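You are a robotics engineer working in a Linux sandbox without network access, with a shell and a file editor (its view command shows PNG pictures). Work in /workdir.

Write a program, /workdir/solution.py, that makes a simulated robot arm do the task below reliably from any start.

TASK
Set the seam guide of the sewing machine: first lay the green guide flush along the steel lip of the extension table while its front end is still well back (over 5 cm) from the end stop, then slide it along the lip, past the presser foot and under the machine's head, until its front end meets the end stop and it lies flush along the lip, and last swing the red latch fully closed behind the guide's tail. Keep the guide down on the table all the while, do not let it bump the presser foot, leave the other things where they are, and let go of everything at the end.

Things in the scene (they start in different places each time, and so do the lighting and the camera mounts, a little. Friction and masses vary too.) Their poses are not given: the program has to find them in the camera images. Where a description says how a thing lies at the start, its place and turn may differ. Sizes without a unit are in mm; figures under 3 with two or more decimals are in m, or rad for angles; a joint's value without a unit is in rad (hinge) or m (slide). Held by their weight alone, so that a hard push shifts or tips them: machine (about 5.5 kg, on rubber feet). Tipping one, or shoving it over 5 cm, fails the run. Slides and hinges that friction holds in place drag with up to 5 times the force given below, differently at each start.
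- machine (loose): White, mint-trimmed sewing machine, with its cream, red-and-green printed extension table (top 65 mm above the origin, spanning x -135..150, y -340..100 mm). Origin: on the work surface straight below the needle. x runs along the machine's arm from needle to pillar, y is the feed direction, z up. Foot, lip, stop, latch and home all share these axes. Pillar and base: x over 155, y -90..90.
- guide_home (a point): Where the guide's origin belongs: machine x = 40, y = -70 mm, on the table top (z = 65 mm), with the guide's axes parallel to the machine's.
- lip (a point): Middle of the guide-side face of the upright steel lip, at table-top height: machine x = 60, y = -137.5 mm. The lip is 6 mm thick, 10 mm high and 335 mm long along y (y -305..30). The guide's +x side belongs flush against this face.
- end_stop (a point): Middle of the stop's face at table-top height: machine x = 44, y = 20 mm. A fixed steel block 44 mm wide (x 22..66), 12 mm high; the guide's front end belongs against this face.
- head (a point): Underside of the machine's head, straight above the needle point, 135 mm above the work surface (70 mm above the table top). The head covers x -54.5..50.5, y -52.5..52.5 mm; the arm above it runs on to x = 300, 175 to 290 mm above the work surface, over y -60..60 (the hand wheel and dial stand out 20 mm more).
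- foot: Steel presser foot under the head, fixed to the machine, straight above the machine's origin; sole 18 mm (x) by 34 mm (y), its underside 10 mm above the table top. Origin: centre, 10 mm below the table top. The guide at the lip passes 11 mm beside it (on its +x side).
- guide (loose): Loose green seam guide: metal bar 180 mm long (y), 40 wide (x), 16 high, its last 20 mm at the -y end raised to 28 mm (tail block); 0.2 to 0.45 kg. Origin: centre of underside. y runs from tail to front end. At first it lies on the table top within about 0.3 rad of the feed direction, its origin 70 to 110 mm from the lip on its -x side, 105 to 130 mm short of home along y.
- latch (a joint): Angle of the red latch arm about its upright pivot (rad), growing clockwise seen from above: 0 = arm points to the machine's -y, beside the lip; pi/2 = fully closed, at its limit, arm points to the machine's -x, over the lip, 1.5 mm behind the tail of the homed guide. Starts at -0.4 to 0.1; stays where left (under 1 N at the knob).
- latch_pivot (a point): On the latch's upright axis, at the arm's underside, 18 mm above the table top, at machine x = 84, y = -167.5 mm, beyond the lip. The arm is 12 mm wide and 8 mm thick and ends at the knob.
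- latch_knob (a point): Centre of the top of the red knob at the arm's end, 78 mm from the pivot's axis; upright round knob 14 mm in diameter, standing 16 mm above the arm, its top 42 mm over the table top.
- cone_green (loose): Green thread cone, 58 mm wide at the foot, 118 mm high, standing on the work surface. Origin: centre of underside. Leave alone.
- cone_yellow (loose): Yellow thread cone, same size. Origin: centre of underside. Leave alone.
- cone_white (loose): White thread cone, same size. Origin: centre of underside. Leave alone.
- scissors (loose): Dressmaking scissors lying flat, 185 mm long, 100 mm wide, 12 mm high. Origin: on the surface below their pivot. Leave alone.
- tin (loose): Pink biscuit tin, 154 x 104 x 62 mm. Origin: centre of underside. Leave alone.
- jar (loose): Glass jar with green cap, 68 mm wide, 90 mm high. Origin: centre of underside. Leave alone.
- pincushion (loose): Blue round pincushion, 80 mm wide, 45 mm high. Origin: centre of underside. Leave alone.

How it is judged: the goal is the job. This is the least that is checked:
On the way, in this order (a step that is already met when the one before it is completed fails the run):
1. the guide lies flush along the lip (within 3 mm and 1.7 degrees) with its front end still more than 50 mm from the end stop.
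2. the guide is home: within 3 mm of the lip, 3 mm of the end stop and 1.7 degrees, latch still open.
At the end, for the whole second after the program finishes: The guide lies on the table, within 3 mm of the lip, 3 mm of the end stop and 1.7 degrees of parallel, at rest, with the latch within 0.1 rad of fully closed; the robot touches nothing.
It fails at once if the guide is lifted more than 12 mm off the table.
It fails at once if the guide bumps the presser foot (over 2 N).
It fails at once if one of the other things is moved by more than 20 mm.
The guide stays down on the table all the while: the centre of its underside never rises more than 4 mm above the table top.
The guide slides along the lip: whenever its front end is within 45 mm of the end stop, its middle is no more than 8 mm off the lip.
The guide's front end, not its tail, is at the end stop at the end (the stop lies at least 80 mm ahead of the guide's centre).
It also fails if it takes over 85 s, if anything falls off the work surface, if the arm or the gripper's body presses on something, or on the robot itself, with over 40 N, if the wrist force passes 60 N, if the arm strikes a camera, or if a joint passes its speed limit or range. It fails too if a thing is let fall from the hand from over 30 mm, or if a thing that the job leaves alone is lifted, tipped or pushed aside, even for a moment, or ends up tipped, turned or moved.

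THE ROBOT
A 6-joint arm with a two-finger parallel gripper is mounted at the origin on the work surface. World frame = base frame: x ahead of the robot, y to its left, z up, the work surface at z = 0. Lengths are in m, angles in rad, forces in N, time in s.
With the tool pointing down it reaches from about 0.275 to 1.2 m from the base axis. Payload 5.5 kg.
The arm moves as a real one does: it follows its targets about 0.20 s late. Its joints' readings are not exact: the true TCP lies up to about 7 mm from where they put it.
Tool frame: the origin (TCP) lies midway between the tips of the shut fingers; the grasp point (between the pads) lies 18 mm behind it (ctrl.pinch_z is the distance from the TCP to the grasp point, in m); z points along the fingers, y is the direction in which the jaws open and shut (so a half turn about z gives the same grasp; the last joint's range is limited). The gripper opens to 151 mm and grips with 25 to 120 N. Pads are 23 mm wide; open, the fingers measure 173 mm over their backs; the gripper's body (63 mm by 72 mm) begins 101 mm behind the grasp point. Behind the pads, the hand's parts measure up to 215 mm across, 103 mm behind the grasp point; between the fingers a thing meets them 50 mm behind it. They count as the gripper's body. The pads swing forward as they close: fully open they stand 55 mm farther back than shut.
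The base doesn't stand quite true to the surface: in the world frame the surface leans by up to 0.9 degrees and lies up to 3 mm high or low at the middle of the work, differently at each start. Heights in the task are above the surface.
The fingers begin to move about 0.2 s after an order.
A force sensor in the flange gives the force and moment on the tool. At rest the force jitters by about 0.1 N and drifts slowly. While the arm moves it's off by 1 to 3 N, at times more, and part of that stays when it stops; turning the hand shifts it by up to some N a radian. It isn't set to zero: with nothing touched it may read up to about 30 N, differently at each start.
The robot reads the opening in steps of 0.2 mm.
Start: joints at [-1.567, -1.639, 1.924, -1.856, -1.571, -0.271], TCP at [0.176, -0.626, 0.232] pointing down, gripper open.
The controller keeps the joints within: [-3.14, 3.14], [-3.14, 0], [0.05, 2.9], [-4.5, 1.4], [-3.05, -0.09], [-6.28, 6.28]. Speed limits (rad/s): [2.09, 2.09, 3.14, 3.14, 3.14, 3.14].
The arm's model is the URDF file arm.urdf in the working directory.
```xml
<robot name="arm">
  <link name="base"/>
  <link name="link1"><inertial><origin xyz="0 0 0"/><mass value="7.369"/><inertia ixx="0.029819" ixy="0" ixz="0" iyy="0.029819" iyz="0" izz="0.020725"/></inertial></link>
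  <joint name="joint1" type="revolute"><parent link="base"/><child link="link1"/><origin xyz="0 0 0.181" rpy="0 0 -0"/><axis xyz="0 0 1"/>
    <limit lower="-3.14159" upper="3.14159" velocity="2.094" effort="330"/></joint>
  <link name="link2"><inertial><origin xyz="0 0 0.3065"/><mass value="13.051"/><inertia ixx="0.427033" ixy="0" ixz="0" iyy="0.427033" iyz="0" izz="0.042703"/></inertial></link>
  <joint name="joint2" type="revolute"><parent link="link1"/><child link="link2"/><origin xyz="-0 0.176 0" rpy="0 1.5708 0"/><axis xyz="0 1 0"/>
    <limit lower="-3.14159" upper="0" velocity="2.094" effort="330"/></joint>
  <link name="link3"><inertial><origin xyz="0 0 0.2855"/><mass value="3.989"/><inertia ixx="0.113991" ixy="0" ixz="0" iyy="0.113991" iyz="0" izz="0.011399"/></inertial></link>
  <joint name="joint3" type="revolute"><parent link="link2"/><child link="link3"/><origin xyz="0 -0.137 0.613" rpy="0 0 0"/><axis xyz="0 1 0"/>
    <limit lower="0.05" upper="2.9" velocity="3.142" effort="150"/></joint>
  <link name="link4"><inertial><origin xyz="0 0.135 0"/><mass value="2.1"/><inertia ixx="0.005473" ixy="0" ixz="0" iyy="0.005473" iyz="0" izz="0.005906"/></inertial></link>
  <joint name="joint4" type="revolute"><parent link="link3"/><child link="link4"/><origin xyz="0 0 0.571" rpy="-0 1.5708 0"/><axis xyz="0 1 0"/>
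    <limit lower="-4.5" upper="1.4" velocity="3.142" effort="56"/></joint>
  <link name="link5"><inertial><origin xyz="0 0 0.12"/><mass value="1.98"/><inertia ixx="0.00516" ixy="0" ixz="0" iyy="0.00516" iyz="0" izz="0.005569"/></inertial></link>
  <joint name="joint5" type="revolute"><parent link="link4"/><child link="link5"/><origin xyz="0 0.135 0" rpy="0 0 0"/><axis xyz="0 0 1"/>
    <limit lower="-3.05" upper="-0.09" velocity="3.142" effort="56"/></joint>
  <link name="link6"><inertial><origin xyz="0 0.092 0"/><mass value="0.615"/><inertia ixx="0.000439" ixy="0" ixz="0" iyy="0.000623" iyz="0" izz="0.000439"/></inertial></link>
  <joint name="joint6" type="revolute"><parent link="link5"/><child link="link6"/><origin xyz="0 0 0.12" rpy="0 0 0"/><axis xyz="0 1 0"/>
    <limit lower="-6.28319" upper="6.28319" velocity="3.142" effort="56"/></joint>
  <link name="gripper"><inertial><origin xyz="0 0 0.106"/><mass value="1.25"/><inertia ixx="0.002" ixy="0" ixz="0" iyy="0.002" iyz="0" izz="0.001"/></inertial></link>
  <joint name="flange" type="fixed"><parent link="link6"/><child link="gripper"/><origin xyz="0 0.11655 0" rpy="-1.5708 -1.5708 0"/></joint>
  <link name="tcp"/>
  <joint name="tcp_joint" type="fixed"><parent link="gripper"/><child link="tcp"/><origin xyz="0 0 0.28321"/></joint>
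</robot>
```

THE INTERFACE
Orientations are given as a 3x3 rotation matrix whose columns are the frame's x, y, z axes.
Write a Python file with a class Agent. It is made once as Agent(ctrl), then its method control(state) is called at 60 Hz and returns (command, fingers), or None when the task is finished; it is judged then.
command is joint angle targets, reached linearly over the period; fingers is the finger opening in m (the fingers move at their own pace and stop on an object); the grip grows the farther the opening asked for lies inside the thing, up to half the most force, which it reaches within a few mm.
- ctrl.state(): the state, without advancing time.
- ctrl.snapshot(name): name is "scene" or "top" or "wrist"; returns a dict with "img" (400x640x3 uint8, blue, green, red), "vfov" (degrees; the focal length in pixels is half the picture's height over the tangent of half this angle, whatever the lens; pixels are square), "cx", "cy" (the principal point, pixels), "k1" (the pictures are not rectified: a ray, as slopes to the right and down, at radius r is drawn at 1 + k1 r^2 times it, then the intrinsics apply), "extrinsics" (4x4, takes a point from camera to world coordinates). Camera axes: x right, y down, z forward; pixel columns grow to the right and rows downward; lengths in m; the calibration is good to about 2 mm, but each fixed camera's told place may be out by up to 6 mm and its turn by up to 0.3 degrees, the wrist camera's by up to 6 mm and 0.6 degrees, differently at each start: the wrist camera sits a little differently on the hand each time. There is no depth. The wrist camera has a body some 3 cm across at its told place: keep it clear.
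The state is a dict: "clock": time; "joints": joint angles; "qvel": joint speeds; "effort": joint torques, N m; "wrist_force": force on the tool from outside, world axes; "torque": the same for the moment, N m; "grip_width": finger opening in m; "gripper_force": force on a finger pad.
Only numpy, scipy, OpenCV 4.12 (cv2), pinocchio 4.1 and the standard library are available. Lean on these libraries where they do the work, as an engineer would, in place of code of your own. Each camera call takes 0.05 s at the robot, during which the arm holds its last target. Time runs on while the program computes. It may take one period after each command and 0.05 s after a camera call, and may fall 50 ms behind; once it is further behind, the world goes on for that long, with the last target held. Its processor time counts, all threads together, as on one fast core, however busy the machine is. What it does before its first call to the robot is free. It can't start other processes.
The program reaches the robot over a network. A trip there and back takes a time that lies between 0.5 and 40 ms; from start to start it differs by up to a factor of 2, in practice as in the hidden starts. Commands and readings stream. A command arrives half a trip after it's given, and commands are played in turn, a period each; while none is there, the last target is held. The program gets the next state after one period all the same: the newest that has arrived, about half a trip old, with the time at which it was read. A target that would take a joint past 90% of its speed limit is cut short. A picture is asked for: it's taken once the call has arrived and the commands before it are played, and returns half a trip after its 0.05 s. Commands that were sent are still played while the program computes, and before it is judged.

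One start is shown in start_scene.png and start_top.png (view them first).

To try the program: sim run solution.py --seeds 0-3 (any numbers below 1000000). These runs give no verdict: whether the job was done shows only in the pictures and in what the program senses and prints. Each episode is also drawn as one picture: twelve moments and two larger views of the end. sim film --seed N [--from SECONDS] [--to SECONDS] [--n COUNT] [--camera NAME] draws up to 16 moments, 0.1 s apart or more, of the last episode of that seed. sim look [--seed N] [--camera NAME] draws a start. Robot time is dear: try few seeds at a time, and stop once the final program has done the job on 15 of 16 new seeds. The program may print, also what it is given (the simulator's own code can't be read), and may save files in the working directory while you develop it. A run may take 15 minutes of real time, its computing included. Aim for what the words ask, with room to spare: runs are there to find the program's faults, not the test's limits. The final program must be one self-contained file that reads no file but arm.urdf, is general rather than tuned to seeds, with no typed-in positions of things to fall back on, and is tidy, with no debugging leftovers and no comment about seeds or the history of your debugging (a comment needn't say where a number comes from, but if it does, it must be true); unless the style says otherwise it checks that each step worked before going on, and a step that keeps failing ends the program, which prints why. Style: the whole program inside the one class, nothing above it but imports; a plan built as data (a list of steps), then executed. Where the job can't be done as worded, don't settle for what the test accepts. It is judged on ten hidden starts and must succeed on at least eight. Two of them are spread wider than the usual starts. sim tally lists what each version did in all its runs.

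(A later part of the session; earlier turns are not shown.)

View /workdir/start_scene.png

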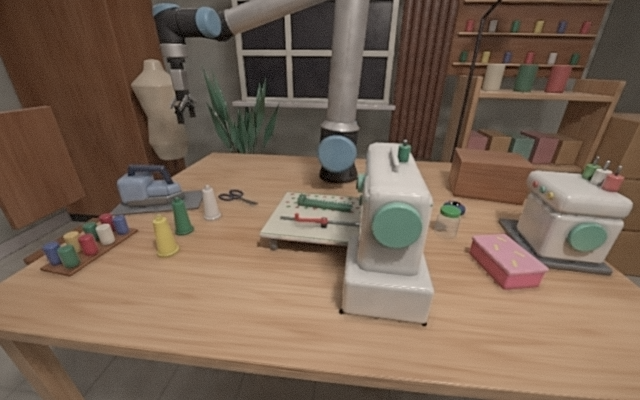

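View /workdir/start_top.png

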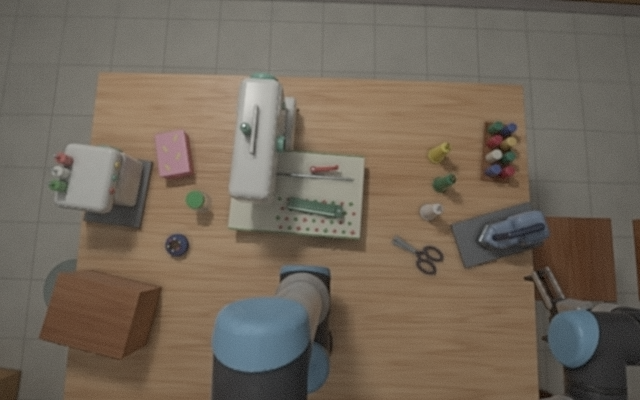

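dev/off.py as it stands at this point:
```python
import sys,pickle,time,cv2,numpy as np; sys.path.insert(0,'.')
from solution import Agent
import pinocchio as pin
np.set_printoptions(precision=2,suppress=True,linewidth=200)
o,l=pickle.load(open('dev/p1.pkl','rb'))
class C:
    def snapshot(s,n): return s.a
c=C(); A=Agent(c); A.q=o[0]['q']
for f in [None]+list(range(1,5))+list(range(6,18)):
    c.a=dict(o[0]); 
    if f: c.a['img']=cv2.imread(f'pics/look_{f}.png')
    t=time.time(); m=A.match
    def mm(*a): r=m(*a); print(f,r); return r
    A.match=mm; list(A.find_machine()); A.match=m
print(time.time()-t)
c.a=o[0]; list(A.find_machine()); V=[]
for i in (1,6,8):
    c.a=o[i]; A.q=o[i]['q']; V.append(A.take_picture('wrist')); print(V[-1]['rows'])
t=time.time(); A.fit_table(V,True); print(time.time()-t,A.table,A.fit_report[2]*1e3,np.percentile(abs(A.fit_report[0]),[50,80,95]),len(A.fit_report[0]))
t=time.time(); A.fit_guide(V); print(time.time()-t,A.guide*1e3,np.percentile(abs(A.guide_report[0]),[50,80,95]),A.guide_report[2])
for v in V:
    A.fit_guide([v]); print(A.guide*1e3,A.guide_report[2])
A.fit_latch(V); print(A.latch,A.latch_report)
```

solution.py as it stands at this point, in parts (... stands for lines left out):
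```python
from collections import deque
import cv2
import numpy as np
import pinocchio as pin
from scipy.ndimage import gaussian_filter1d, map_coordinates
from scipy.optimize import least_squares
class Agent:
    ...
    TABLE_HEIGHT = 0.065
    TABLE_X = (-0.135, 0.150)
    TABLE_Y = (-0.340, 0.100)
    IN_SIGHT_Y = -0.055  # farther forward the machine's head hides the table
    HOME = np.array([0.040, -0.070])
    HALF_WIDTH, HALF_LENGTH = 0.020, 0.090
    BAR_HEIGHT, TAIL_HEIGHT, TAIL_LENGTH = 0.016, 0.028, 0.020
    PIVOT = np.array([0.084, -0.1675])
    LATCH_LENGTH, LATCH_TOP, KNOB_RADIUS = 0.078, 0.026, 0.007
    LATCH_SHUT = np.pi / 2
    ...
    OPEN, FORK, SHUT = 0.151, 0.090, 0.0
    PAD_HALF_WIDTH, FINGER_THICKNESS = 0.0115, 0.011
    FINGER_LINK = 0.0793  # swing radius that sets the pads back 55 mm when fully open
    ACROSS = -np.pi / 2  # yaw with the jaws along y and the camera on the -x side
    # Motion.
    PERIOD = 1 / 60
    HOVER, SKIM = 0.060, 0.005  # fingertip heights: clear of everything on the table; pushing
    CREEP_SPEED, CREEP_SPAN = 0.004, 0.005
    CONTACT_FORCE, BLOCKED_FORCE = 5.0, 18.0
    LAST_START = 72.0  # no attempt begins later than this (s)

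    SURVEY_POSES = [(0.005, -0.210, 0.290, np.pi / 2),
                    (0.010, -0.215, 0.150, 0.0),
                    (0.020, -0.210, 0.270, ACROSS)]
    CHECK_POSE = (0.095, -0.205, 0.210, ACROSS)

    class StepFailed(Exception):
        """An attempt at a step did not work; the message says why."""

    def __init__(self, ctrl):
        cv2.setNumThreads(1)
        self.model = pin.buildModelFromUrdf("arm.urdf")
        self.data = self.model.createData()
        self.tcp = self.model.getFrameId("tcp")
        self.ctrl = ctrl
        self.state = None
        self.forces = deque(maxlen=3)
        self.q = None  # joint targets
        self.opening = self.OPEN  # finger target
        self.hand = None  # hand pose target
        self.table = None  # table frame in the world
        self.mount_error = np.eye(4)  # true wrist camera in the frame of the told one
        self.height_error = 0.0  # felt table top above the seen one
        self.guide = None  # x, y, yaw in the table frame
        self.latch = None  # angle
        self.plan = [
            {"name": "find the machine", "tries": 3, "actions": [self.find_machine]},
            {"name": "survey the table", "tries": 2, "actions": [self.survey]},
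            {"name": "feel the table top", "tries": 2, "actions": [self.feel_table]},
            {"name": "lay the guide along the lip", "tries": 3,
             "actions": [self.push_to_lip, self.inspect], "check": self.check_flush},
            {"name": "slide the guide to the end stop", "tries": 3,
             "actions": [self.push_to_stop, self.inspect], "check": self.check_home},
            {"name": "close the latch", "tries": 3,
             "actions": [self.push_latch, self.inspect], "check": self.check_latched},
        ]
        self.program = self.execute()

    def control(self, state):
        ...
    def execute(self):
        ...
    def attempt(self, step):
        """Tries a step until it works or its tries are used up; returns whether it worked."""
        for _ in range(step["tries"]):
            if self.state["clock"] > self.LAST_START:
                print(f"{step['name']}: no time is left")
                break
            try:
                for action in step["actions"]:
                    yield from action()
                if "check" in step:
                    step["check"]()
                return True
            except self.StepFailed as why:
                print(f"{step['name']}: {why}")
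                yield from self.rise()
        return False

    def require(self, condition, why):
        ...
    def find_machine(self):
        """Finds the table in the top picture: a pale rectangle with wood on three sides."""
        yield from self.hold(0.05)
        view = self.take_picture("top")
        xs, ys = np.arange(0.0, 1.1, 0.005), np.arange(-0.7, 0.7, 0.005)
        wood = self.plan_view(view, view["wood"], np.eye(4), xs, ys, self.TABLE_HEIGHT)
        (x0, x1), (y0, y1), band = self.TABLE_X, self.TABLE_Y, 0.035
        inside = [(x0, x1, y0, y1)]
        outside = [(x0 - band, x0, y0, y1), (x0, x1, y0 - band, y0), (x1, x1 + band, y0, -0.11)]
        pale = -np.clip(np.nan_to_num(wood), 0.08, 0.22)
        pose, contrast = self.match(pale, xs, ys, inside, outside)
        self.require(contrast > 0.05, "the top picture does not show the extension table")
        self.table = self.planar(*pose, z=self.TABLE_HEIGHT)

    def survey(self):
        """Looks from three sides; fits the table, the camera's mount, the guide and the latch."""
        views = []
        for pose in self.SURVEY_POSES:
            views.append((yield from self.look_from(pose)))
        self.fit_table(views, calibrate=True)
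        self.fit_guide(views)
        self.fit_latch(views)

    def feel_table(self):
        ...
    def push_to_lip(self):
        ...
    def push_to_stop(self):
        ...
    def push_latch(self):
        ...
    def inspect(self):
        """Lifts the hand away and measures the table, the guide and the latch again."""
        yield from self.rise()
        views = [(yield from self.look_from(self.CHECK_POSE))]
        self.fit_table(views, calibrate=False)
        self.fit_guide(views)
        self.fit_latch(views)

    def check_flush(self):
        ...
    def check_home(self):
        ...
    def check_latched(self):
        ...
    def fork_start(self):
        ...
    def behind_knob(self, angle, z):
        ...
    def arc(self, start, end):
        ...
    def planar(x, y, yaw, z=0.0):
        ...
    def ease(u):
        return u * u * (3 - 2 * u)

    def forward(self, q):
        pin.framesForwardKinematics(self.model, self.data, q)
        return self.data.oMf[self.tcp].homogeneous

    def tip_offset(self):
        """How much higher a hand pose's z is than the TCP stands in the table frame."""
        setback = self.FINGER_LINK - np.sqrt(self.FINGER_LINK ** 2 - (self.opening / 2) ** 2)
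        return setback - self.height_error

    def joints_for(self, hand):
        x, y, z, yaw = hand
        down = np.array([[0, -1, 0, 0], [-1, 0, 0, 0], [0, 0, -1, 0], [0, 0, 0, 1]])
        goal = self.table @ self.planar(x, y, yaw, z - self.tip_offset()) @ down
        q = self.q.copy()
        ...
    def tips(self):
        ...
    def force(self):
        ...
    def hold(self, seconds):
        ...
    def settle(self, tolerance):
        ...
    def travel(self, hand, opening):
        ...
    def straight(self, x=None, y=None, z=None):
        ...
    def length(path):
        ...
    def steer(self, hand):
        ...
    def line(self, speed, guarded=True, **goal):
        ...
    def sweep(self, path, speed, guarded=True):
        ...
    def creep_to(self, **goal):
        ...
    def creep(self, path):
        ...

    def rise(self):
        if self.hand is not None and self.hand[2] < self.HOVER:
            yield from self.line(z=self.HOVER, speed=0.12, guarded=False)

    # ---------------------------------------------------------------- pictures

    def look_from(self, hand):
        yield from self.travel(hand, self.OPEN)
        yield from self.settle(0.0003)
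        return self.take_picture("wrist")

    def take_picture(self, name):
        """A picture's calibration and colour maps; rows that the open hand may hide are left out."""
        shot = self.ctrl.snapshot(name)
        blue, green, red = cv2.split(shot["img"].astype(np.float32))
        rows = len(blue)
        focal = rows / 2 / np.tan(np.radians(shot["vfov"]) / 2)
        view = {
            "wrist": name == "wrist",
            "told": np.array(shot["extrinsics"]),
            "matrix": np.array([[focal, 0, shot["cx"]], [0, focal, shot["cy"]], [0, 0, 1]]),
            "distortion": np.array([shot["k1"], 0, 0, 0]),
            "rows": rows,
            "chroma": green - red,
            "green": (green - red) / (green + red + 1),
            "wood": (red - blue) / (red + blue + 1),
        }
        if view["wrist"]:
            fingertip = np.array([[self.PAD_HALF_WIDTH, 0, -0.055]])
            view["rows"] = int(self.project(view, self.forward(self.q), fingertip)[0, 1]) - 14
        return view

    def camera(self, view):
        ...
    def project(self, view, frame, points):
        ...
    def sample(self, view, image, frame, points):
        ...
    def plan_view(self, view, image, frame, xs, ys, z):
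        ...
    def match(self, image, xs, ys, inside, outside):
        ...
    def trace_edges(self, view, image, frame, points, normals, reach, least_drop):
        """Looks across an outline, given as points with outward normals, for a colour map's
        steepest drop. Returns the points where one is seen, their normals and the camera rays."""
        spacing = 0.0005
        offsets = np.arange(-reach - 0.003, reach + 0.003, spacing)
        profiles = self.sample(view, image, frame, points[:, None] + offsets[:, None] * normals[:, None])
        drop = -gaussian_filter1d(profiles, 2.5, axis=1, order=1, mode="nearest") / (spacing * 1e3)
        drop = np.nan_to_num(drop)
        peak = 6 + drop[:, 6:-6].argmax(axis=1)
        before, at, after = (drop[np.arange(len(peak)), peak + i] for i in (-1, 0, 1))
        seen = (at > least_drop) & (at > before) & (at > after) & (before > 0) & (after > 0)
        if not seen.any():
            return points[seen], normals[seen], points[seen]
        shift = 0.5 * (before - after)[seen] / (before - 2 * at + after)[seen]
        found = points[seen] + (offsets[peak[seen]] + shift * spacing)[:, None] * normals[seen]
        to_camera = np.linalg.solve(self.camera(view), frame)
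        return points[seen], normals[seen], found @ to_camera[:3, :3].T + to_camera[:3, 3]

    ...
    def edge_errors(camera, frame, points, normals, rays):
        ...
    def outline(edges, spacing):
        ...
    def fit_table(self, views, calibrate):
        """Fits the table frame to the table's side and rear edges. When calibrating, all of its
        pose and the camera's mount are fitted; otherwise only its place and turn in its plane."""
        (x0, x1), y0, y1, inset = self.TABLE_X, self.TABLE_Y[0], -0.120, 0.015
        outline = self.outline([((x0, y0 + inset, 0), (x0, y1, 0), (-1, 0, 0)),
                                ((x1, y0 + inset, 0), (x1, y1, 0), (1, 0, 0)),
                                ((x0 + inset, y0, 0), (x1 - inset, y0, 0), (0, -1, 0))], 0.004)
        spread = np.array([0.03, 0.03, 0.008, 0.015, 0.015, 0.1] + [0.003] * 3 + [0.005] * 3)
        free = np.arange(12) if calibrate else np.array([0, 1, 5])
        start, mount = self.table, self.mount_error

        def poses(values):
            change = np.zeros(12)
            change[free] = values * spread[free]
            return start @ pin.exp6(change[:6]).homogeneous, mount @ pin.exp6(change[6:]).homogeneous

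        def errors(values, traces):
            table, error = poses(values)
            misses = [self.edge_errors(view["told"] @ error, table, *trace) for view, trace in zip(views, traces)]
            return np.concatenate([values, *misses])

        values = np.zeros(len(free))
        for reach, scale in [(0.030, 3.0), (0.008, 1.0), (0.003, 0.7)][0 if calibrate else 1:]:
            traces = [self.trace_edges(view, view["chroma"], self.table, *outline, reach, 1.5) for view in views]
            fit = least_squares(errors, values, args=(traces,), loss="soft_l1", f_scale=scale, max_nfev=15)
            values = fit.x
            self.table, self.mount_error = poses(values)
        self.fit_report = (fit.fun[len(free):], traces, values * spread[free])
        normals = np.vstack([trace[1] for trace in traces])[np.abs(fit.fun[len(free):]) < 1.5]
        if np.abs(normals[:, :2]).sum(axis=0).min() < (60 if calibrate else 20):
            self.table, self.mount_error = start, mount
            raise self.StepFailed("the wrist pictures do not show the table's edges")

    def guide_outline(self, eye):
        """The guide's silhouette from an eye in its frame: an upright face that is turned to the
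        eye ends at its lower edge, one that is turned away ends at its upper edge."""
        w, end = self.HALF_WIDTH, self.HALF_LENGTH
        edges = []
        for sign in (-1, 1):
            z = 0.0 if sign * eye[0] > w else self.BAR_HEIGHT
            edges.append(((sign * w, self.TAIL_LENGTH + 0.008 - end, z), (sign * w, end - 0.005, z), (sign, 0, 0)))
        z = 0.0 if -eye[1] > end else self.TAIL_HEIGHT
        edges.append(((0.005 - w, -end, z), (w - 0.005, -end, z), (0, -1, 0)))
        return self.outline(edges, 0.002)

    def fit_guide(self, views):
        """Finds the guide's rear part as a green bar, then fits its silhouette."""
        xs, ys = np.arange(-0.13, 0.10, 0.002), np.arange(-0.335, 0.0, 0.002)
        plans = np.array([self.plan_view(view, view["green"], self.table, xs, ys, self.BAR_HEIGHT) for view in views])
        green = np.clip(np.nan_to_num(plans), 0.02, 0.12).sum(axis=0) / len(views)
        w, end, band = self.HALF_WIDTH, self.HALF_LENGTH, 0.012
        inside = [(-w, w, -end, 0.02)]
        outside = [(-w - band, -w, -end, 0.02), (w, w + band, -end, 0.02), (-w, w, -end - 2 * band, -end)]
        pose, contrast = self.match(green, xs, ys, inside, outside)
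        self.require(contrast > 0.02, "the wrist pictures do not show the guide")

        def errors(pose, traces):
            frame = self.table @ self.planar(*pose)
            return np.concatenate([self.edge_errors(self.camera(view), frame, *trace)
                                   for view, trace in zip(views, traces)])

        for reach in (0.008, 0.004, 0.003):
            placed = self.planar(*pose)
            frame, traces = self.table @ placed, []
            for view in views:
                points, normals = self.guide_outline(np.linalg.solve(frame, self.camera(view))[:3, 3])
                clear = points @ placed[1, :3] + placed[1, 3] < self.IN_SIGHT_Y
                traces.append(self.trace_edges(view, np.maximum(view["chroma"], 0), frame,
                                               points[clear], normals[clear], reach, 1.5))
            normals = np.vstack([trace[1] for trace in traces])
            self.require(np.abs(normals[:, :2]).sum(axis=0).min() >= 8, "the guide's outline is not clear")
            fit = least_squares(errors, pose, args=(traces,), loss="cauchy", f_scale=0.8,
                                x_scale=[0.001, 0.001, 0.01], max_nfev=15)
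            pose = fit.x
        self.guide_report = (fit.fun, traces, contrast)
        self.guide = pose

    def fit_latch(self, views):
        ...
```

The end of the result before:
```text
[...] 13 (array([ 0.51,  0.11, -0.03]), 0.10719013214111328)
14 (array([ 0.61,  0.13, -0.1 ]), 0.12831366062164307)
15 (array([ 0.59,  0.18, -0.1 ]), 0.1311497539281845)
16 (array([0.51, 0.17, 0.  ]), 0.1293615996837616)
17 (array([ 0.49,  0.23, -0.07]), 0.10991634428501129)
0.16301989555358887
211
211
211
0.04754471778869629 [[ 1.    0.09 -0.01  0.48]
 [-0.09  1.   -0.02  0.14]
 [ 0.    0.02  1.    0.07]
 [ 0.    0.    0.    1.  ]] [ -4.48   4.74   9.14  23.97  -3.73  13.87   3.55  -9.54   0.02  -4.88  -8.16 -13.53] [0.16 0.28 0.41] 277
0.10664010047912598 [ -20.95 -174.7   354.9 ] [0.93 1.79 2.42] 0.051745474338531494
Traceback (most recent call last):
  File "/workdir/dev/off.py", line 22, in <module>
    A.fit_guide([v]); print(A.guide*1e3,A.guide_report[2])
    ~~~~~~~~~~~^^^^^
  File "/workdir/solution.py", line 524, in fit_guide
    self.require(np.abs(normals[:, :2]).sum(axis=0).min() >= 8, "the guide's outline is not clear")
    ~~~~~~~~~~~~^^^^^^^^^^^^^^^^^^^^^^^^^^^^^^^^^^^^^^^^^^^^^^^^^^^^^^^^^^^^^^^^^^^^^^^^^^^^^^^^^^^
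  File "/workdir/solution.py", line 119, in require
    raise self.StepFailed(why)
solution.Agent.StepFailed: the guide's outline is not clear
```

```bash
cd /workdir; wc -l solution.py; cat > dev/off2.py <<'E'
exec(open('dev/off.py').read().split('for f in')[0])
c.a=o[0]; list(A.find_machine()); V=[]
ids=(1,2,4,6,8)
for i in ids:
    c.a=o[i]; A.q=o[i]['q']; V.append(A.take_picture('wrist'))
T0=A.table.copy()
for sub in ([0,3,4],[0,1,2,3,4]):
    A.table=T0.copy(); A.mount_error=np.eye(4)
    A.fit_table([V[i] for i in sub],True); print(A.fit_report[2]*1e3,np.percentile(abs(A.fit_report[0]),[50,80,95]))
xs,ys=np.arange(-0.16,0.17,0.0005),np.arange(-0.36,-0.05,0.0005)
ims=[]
for i,v in zip(ids,V):
    v['rows']=400
    im=np.dstack([A.plan_view(v,o[i]['img'][...,k].astype(np.float32),A.table,xs,ys,0) for k in range(3)]); im=np.nan_to_num(im).astype(np.uint8).copy()
    P=lambda x,y:(int(round((x-xs[0])/0.0005)),int(round((y-ys[0])/0.0005)))
    cv2.rectangle(im,P(-.135,-.34),P(.15,.1),(255,0,0)); cv2.rectangle(im,P(.06,-.305),P(.066,.1),(255,0,0)); ims.append(im)
ims.append(np.mean(ims,0).astype(np.uint8))
cv2.imwrite('m.png',np.vstack([np.hstack(ims[:3]),np.hstack(ims[3:])]))
E
python3 dev/off2.py
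```

View /workdir/m.png

```text
541 solution.py
[ -4.48   4.74   9.14  23.97  -3.73  13.87   3.55  -9.54   0.02  -4.88  -8.16 -13.53] [0.16 0.28 0.41]
[-2.03  6.06  6.3   5.51 -9.18 -3.83 -2.89 -3.38  0.04  6.38  5.91 10.21] [0.08 0.18 0.32]
```

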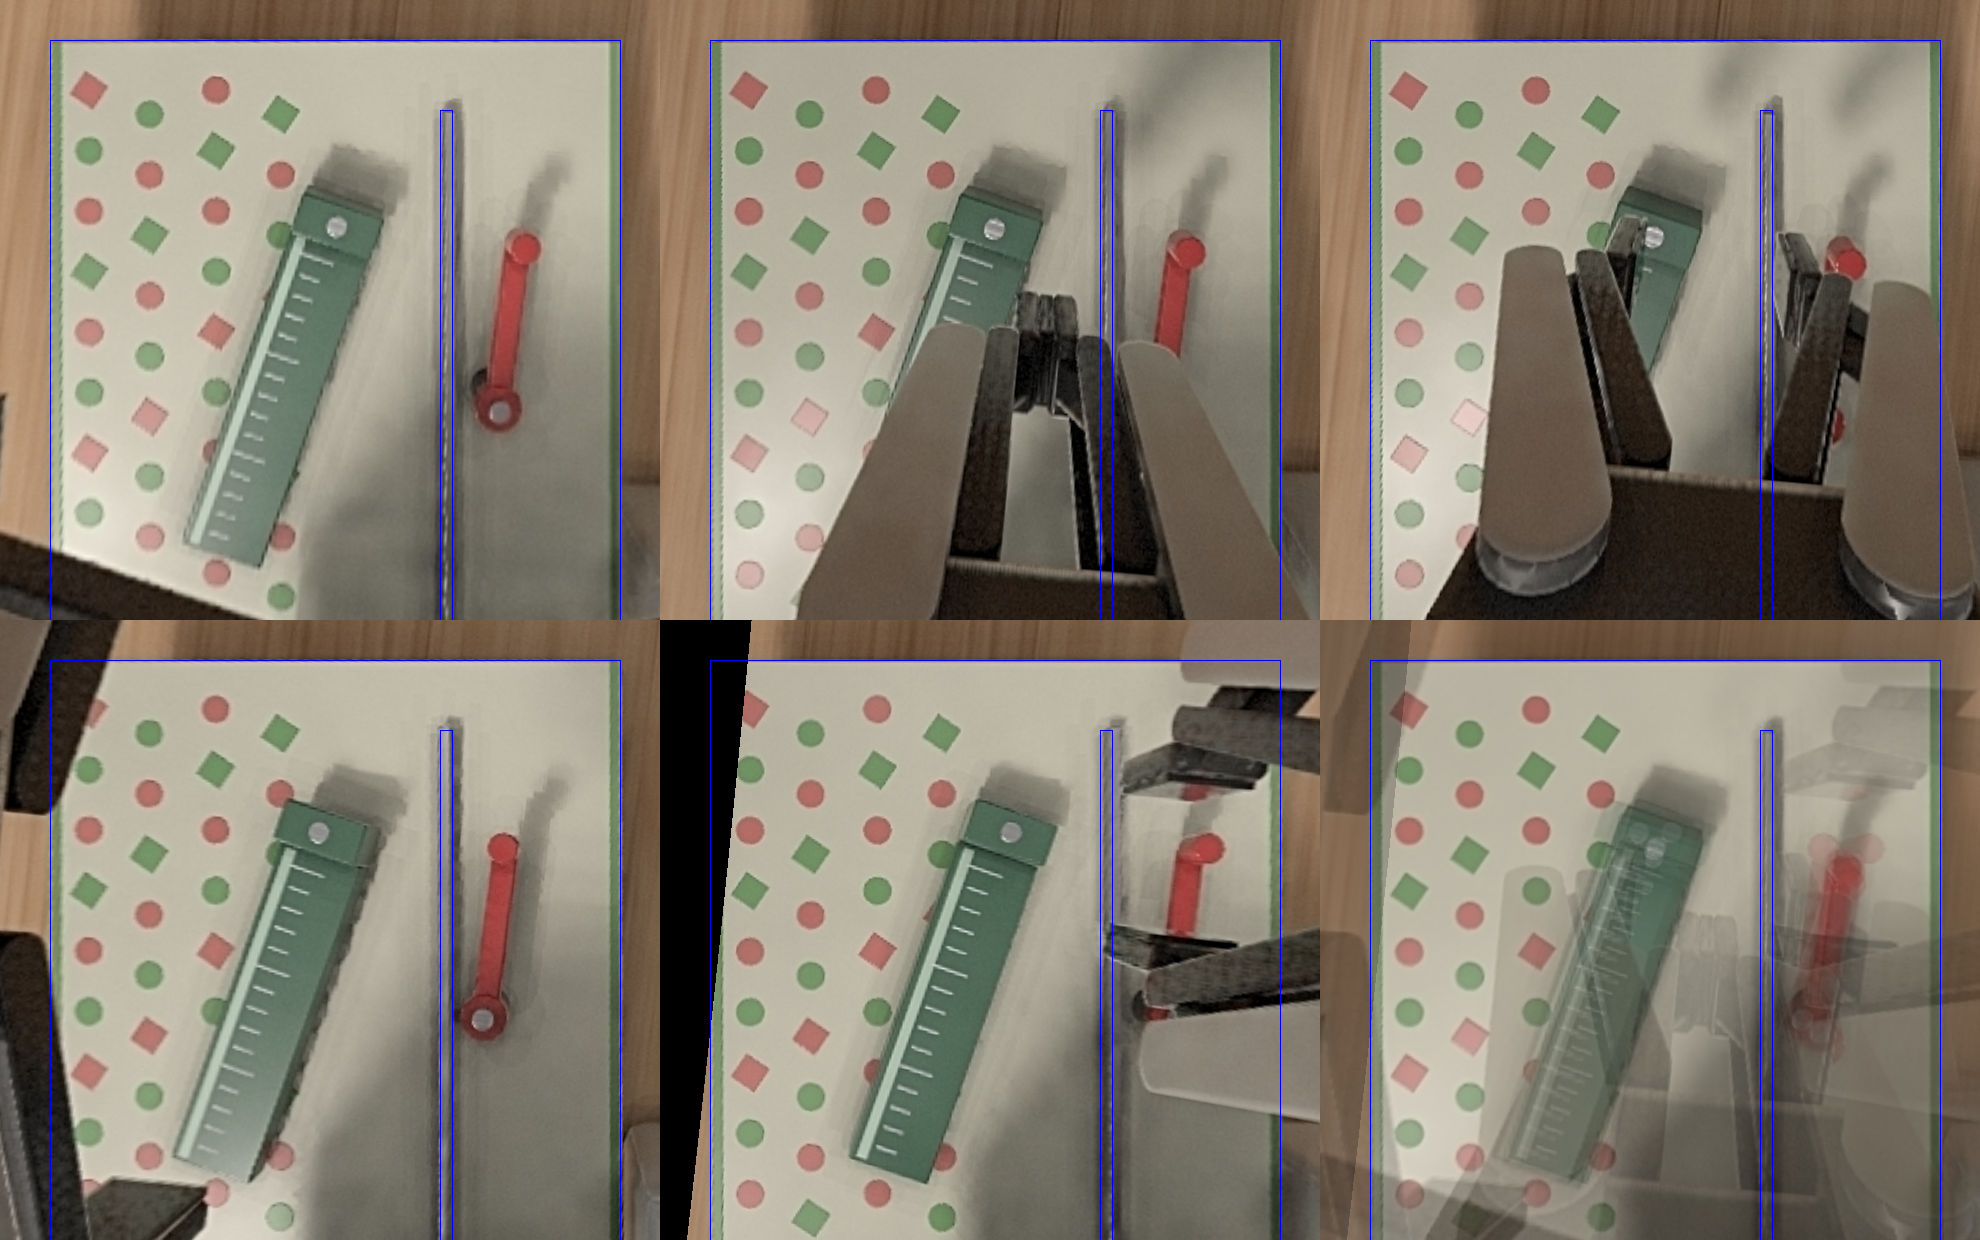

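```bash
cd /workdir; cat > dev/off3.py <<'E'
exec(open('dev/off.py').read().split('for f in')[0])
c.a=o[0]; list(A.find_machine()); V=[]
ids=(1,2,4,6,8)
for i in ids:
    c.a=o[i]; A.q=o[i]['q']; V.append(A.take_picture('wrist'))
T0=A.table.copy()
import solution
ls=solution.least_squares
def L(f,x,args,**k):
    r=ls(f,x,args=args,**k); print(' ',r.nfev,r.status,r.cost,r.x[:12],[[int((t[1]@n>0.5).sum()) for n in ([-1,0,0],[1,0,0],[0,-1,0])] for t in args[0]],np.percentile(abs(r.fun),[50,90,99])); return r
solution.least_squares=L
for sub in ([0,3,4],[0,1,2,3,4]):
    A.table=T0.copy(); A.mount_error=np.eye(4)
    A.fit_table([V[i] for i in sub],True)
A.fit_guide([V[0],V[3],V[4]]); print(A.guide*1e3)
A.fit_latch(V); print(A.latch,A.latch_report)
E
python3 dev/off3.py
```

```text
  15 0 614.541705377138 [  0.9    0.07   3.28   6.3   -5.39  -0.78  34.83 -13.06  -0.54 -13.32 -51.85   0.31] [[36, 43, 64], [0, 52, 36], [25, 0, 50]] [ 0.47  1.7  13.27]
  6 2 238.24741042588138 [  0.8    0.07   3.15   6.14  -5.57  -0.67  34.6  -12.97  -0.11 -13.17 -51.38  -1.68] [[30, 42, 64], [0, 52, 33], [26, 0, 49]] [ 0.28  1.65 12.69]
  15 0 104.3973930182572 [-0.15  0.16  1.14  1.6  -0.25  0.14  1.18 -3.18  0.01 -0.98 -1.63 -2.71] [[30, 42, 64], [0, 52, 33], [7, 0, 49]] [ 0.16  0.37 20.16]
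  13 2 1232.8091099964875 [ 0.03  0.08  0.57  0.42  4.96  0.14 -0.26 -1.13 -0.12  3.66  0.06 -2.99] [[36, 43, 64], [29, 37, 64], [20, 27, 64], [0, 52, 36], [25, 0, 50]] [ 0.98  2.6  16.29]
  11 2 90.9720662527858 [-0.07  0.19  0.76  0.4  -0.03 -0.   -0.83 -1.12 -0.    1.54  1.04  1.12] [[31, 41, 64], [25, 34, 64], [16, 25, 64], [0, 52, 34], [6, 0, 49]] [ 0.13  0.33 10.42]
  6 2 8.590286716545661 [-0.07  0.2   0.79  0.37 -0.61 -0.04 -0.96 -1.13  0.01  1.28  1.18  2.04] [[32, 39, 64], [26, 33, 64], [17, 24, 64], [0, 52, 34], [0, 0, 50]] [0.08 0.26 0.77]
  14 2 116.37135254601678 [-0.02 -0.18  0.33] [[24, 22, 16], [0, 56, 15], [69, 74, 16]] [1.14 3.61 4.06]
  7 2 118.5087671063713 [-0.02 -0.18  0.33] [[24, 21, 16], [0, 57, 16], [71, 74, 16]] [1.23 3.52 3.93]
  15 0 74.50242330779055 [-0.02 -0.18  0.33] [[24, 21, 8], [0, 22, 16], [71, 74, 16]] [0.68 2.84 3.38]
[ -16.98 -176.23  329.18]
-0.14499999999999935 0.1637943
```

```bash
cd /workdir; cat > dev/cov.py <<'E'
exec(open('dev/off.py').read().split('for f in')[0])
c.a=o[1]; A.q=o[1]['q']; v0=A.take_picture('wrist'); X=np.linalg.inv(o[1]['T'])@o[1]['extrinsics']
down=np.array([[0,-1,0,0],[-1,0,0,0],[0,0,-1,0],[0,0,0,1.]])
(x0,x1),y0,y1,i=A.TABLE_X,-.34,-.12,.015
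P,N=A.outline([((x0,y0+i,0),(x0,y1,0),(-1,0,0)),((x1,y0+i,0),(x1,y1,0),(1,0,0)),((x0+i,y0,0),(x1-i,y0,0),(0,-1,0))],.004)
spread=np.array([0.03,0.03,0.008,0.015,0.015,0.1]+[0.003]*3+[0.005]*3); I=np.eye(4)
E=lambda v:pin.exp6(v).homogeneous
def ana(poses,sig=1.):
    J=[];B=[];cnt=[]
    for x,y,z,yaw in poses:
        T=A.planar(x,y,np.radians(yaw),z-0.055)@down; v=dict(v0,told=T@X)
        ok=np.ones(len(P),bool)
        for s in(-.015,.015):
            px=A.project(v,I,P+s*N); ok&=(px[:,0]>0)&(px[:,0]<639)&(px[:,1]>0)&(px[:,1]<211)
        p,n=P[ok],N[ok]; W=np.linalg.inv(v['told']); r=p@W[:3,:3].T+W[:3,3]
        cnt.append([int((n@k>.5).sum()) for k in([-1,0,0],[1,0,0],[0,-1,0])])
        J.append(np.array([A.edge_errors(v['told']@E(d[6:]),E(d[:6]),p,n,r)/1e-3 for d in np.diag(spread)*1e-3]).T)
        B.append(np.c_[np.array([A.edge_errors(T@E(d)@X,I,p,n,r)/1e-3 for d in np.diag([2e-4]*3+[7e-4]*3)*1e-3]).T,np.array([(n@k>.5)*.2 for k in([-1,0,0],[1,0,0],[0,-1,0])]).T])
    from scipy.linalg import block_diag
    J=np.vstack(J);B=block_diag(*B); H=np.linalg.inv(J.T@J/sig**2+np.eye(12)); G=H@J.T/sig**2
    C=G@B@B.T@G.T+H@H
    s=np.sqrt(np.diag(C))*spread*1e3; p=np.array([.02,-.2,0]); M=np.zeros((3,12)); M[:,:3]=np.eye(3); M[:,3:6]=-pin.skew(p); M*=spread
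    print(sig,'xyz',np.sqrt(np.diag(M@C@M.T))*1e3,'tilt,yaw',s[3:6],cnt)
for sig in(1,3):
  ana([(.005,-.21,.29,90),(.01,-.215,.15,0),(.02,-.21,.27,-90)],sig)
  ana([(.03,-.22,.27,90),(.01,-.22,.30,0),(.01,-.23,.12,0),(-.01,-.22,.27,-90)],sig)
  ana([(.01,-.29,.26,150),(.03,-.22,.24,90),(.01,-.23,.12,0),(-.01,-.22,.24,-90)],sig)
  ana([(.01,-.3,.26,150),(.05,-.23,.15,90),(.01,-.2,.3,0),(.01,-.23,.12,0),(-.03,-.23,.15,-90)],sig)
  ana([(.01,-.3,.26,150),(.05,-.23,.20,90),(.01,-.2,.3,0),(-.03,-.23,.15,-90)],sig)
E
python3 dev/cov.py
```

```text
1 xyz [0.51 0.29 2.83] tilt,yaw [3.51 5.3  5.04] [[0, 52, 54], [37, 37, 64], [0, 0, 55]]
1 xyz [0.28 0.24 2.82] tilt,yaw [3.89 6.6  4.94] [[0, 52, 46], [49, 49, 64], [30, 30, 64], [52, 0, 47]]
1 xyz [0.28 0.22 2.83] tilt,yaw [3.19 4.92 4.34] [[42, 35, 41], [0, 52, 44], [30, 30, 64], [52, 0, 45]]
1 xyz [0.29 0.18 2.82] tilt,yaw [2.81 4.27 4.59] [[44, 33, 46], [0, 52, 30], [52, 52, 64], [30, 30, 64], [52, 0, 32]]
1 xyz [0.29 0.22 2.84] tilt,yaw [2.63 5.59 3.89] [[44, 33, 46], [0, 52, 35], [52, 52, 64], [52, 0, 32]]
3 xyz [0.69 0.34 2.84] tilt,yaw [8.68 9.3  5.1 ] [[0, 52, 54], [37, 37, 64], [0, 0, 55]]
3 xyz [0.29 0.25 2.83] tilt,yaw [6.39 6.37 4.95] [[0, 52, 46], [49, 49, 64], [30, 30, 64], [52, 0, 47]]
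3 xyz [0.28 0.27 2.83] tilt,yaw [6.51 6.08 3.65] [[42, 35, 41], [0, 52, 44], [30, 30, 64], [52, 0, 45]]
3 xyz [0.27 0.19 2.82] tilt,yaw [4.65 4.23 3.7 ] [[44, 33, 46], [0, 52, 30], [52, 52, 64], [30, 30, 64], [52, 0, 32]]
3 xyz [0.27 0.26 2.84] tilt,yaw [5.76 6.04 3.56] [[44, 33, 46], [0, 52, 35], [52, 52, 64], [52, 0, 32]]
```

```bash
cd /workdir; python3 - <<'E'
s=open('solution.py').read()
def R(a,b):
    global s
    assert s.count(a)==1,a
    s=s.replace(a,b)
R('''    SURVEY_POSES = [(0.005, -0.210, 0.290, np.pi / 2),
                    (0.010, -0.215, 0.150, 0.0),
                    (0.020, -0.210, 0.270, ACROSS)]
    CHECK_POSE = (0.095, -0.205, 0.210, ACROSS)
''','''    SURVEY_POSES = [(0.000, -0.280, 0.270, 2.3),
                    (0.025, -0.220, 0.250, np.pi / 2),
                    (0.010, -0.215, 0.200, 0.0),
                    (-0.020, -0.225, 0.190, ACROSS)]
    CHECK_POSE = (0.118, -0.180, 0.220, ACROSS)
''')
R('''            {"name": "lay the guide along the lip", "tries": 3,
''','''            {"name": "lay the guide along the lip", "tries": 2, "recover": self.survey,
''')
R('''"slide the guide to the end stop", "tries": 3,''','''"slide the guide to the end stop", "tries": 3, "recover": self.inspect,''')
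R('''"close the latch", "tries": 3,''','''"close the latch", "tries": 3, "recover": self.inspect,''')
R('''        for _ in range(step["tries"]):''','''        for tried in range(step["tries"]):''')
R('''            try:
                for action''','''            try:
                if tried and "recover" in step:
                    yield from step["recover"]()
                for action''')
R('''        wood = self.plan_view(view, view["wood"], np.eye(4), xs, ys, self.TABLE_HEIGHT)
''','''        pale = self.plan_view(view, view["pale"], np.eye(4), xs, ys, self.TABLE_HEIGHT)
''')
R('''        pale = -np.clip(np.nan_to_num(wood), 0.08, 0.22)
        pose, contrast = self.match(pale, xs, ys, inside, outside)
        self.require(contrast > 0.05,''','''        pose, contrast = self.match(np.nan_to_num(pale, nan=1.0), xs, ys, inside, outside)
        self.require(contrast > 0.35,''')
R('''            "wood": (red - blue) / (red + blue + 1),''','''            "pale": np.interp(np.minimum(red - green, green - blue) / (green + 1), [0.03, 0.13], [1, 0]),''')
R("self.look_from(pose)","self.look_from(pose, self.OPEN)")
R("self.look_from(self.CHECK_POSE)","self.look_from(self.CHECK_POSE, self.SHUT)")
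R('''def look_from(self, hand):
        yield from self.travel(hand, self.OPEN)''','''def look_from(self, hand, opening):
        yield from self.travel(hand, opening)''')
R('''    def tip_offset(self):
        """How much higher a hand pose's z is than the TCP stands in the table frame."""
        setback = self.FINGER_LINK - np.sqrt(self.FINGER_LINK ** 2 - (self.opening / 2) ** 2)
        return setback - self.height_error
''','''    def setback(self):
        """How far behind the TCP the fingertips stand at the present opening."""
        return self.FINGER_LINK - np.sqrt(self.FINGER_LINK ** 2 - (self.opening / 2) ** 2)

    def tip_offset(self):
        """The fingertips' height above the felt table top when the TCP is at the seen one."""
        return self.setback() - self.height_error
''')
R("0, -0.055]])","0, -self.setback()]])")
R("rows that the open hand","rows that the hand")
R('''        drop = np.nan_to_num(drop)
''','''        drop[np.isnan(profiles).any(axis=1)] = 0
''')
R('''            return np.concatenate([values, *misses])
''','''            return np.r_[values, np.arcsinh(np.concatenate(misses))]  # arcsinh mutes false edges
''')
R('''        for reach, scale in [(0.030, 3.0), (0.008, 1.0), (0.003, 0.7)][0 if calibrate else 1:]:
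            traces = [self.trace_edges(view, view["chroma"], self.table, *outline, reach, 1.5) for view in views]
            fit = least_squares(errors, values, args=(traces,), loss="soft_l1", f_scale=scale, max_nfev=15)
''','''        passes = [("pale", 0.030, 0.05), ("pale", 0.008, 0.05), ("chroma", 0.003, 1.5)]
        for colour, reach, drop in passes[0 if calibrate else 1:]:
            traces = [self.trace_edges(view, view[colour], self.table, *outline, reach, drop) for view in views]
            fit = least_squares(errors, values, args=(traces,), max_nfev=30)
''')
a=s.index("    def guide_outline"); b=s.index("    def fit_guide")
s=s[:a]+'''    def guide_outline(self, placed, eye):
        """Those of the guide's upper side and tail edges that stand free against the table, seen
        from an eye in the guide's frame, and that the machine's head does not hide."""
        w, end, bar, tail = self.HALF_WIDTH, self.HALF_LENGTH, self.BAR_HEIGHT, self.TAIL_HEIGHT
        rear, front = self.TAIL_LENGTH + 0.008 - end, end - 0.005
        points, normals = self.outline([((-w, rear, bar), (-w, front, bar), (-1, 0, 0)),
                                        ((w, rear, bar), (w, front, bar), (1, 0, 0)),
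                                        ((0.005 - w, -end, tail), (w - 0.005, -end, tail), (0, -1, 0))], 0.002)
        face_seen = np.sum((eye - points) * normals, axis=1) * points[:, 2] / eye[2]
        free = (face_seen < 0.001) & (points @ placed[1, :3] + placed[1, 3] < self.IN_SIGHT_Y)
        return points[free], normals[free]

'''+s[b:]
R('''                points, normals = self.guide_outline(np.linalg.solve(frame, self.camera(view))[:3, 3])
                clear = points @ placed[1, :3] + placed[1, 3] < self.IN_SIGHT_Y
                traces.append(self.trace_edges(view, np.maximum(view["chroma"], 0), frame,
                                               points[clear], normals[clear], reach, 1.5))
''','''                outline = self.guide_outline(placed, np.linalg.solve(frame, self.camera(view))[:3, 3])
                traces.append(self.trace_edges(view, np.maximum(view["chroma"], 0), frame, *outline, reach, 1.5))
''')
open('solution.py','w').write(s)
E
python3 dev/off.py 2>&1 | head -40;  python3 dev/off3.py
```

```text
None (array([ 0.48,  0.14, -0.1 ]), 0.9125261845230906)
1 (array([ 0.48,  0.14, -0.1 ]), 0.9122675245607633)
2 (array([0.57, 0.1 , 0.14]), 0.897032337812959)
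3 (array([ 0.56,  0.08, -0.1 ]), 0.896961926506157)
4 (array([0.56, 0.12, 0.  ]), 0.9090776854076539)
6 (array([ 0.53,  0.03, -0.1 ]), 0.8743358427978046)
7 (array([ 0.55,  0.08, -0.1 ]), 0.8930926127111655)
8 (array([ 0.57,  0.21, -0.07]), 0.920126222592846)
9 (array([ 0.53,  0.22, -0.03]), 0.9102749330119859)
10 (array([0.48, 0.05, 0.07]), 0.8660447789479175)
11 (array([ 0.53,  0.24, -0.14]), 0.8860408924446601)
12 (array([ 0.54, -0.01,  0.  ]), 0.9076553436775222)
13 (array([ 0.51,  0.11, -0.03]), 0.9003406328581551)
14 (array([ 0.61,  0.13, -0.1 ]), 0.8993234942351118)
15 (array([ 0.59,  0.19, -0.1 ]), 0.9311037677065577)
16 (array([0.51, 0.18, 0.  ]), 0.9141524469863787)
17 (array([ 0.49,  0.24, -0.07]), 0.9026934205875773)
0.1619260311126709
211
211
211
0.036055803298950195 [[ 0.99  0.1  -0.01  0.48]
 [-0.1   0.99 -0.01  0.14]
 [ 0.01  0.01  1.    0.07]
 [ 0.    0.    0.    1.  ]] [ -3.03   0.79   6.96   7.48 -11.     3.89  -1.17  -4.93  -0.57   2.87   2.55   0.73] [0.08 0.17 0.28] 271
0.09965014457702637 [ -17.86 -176.55  340.86] [0.16 0.27 1.24] 0.053978435695171356
Traceback (most recent call last):
  File "/workdir/dev/off.py", line 22, in <module>
    A.fit_guide([v]); print(A.guide*1e3,A.guide_report[2])
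    ~~~~~~~~~~~^^^^^
  File "/workdir/solution.py", line 528, in fit_guide
    self.require(np.abs(normals[:, :2]).sum(axis=0).min() >= 8, "the guide's outline is not clear")
    ~~~~~~~~~~~~^^^^^^^^^^^^^^^^^^^^^^^^^^^^^^^^^^^^^^^^^^^^^^^^^^^^^^^^^^^^^^^^^^^^^^^^^^^^^^^^^^^
  File "/workdir/solution.py", line 122, in require
    raise self.StepFailed(why)
solution.Agent.StepFailed: the guide's outline is not clear
  10 2 4.150825292854748 [-0.08  0.07  0.94  0.24 -0.57  0.03 -0.28 -1.37 -0.07  0.86  0.3   0.11] [[34, 41, 64], [0, 26, 35], [0, 0, 49]] [0.08 0.24 0.69]
  4 2 4.01908987896426 [-0.08  0.07  0.92  0.19 -0.65  0.03 -0.27 -1.4  -0.09  0.81  0.28  0.1 ] [[32, 39, 64], [0, 52, 33], [0, 0, 48]] [0.07 0.22 0.69]
  6 2 5.109923456235776 [-0.1   0.03  0.87  0.5  -0.73  0.04 -0.39 -1.64 -0.19  0.57  0.51  0.15] [[32, 39, 64], [0, 52, 34], [0, 0, 50]] [0.08 0.25 0.6 ]
  7 2 8.603712238959588 [-0.04  0.07  0.92  0.3  -0.21 -0.02 -0.84 -0.98  0.04  1.46  1.03  1.28] [[34, 41, 64], [27, 35, 37], [18, 25, 64], [0, 26, 35], [0, 0, 49]] [0.09 0.25 0.87]
  7 2 9.388937283727403 [-0.05  0.07  0.92  0.31 -0.26 -0.01 -0.83 -1.    0.04  1.44  1.02  1.23] [[32, 39, 64], [26, 33, 64], [16, 23, 64], [0, 52, 34], [0, 0, 48]] [0.09 0.28 0.81]
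  9 2 9.860987946965482 [-0.07  0.03  0.8   0.35 -0.53 -0.   -0.96 -1.11 -0.05  1.33  1.26  1.32] [[32, 39, 64], [26, 33, 64], [16, 23, 64], [0, 52, 34], [0, 0, 49]] [0.1  0.25 0.78]
  12 2 6.120946879001747 [-0.02 -0.18  0.34] [[23, 22, 0], [0, 0, 12], [0, 74, 16]] [0.1  0.4  1.42]
  4 2 5.899994096653886 [-0.02 -0.18  0.34] [[24, 21, 0], [0, 0, 0], [0, 74, 16]] [0.09 0.45 1.49]
  3 2 5.911905777984106 [-0.02 -0.18  0.34] [[24, 21, 0], [0, 0, 0], [0, 74, 16]] [0.09 0.44 1.5 ]
[ -17.28 -176.9   337.55]
-0.14499999999999935 0.16396867
```

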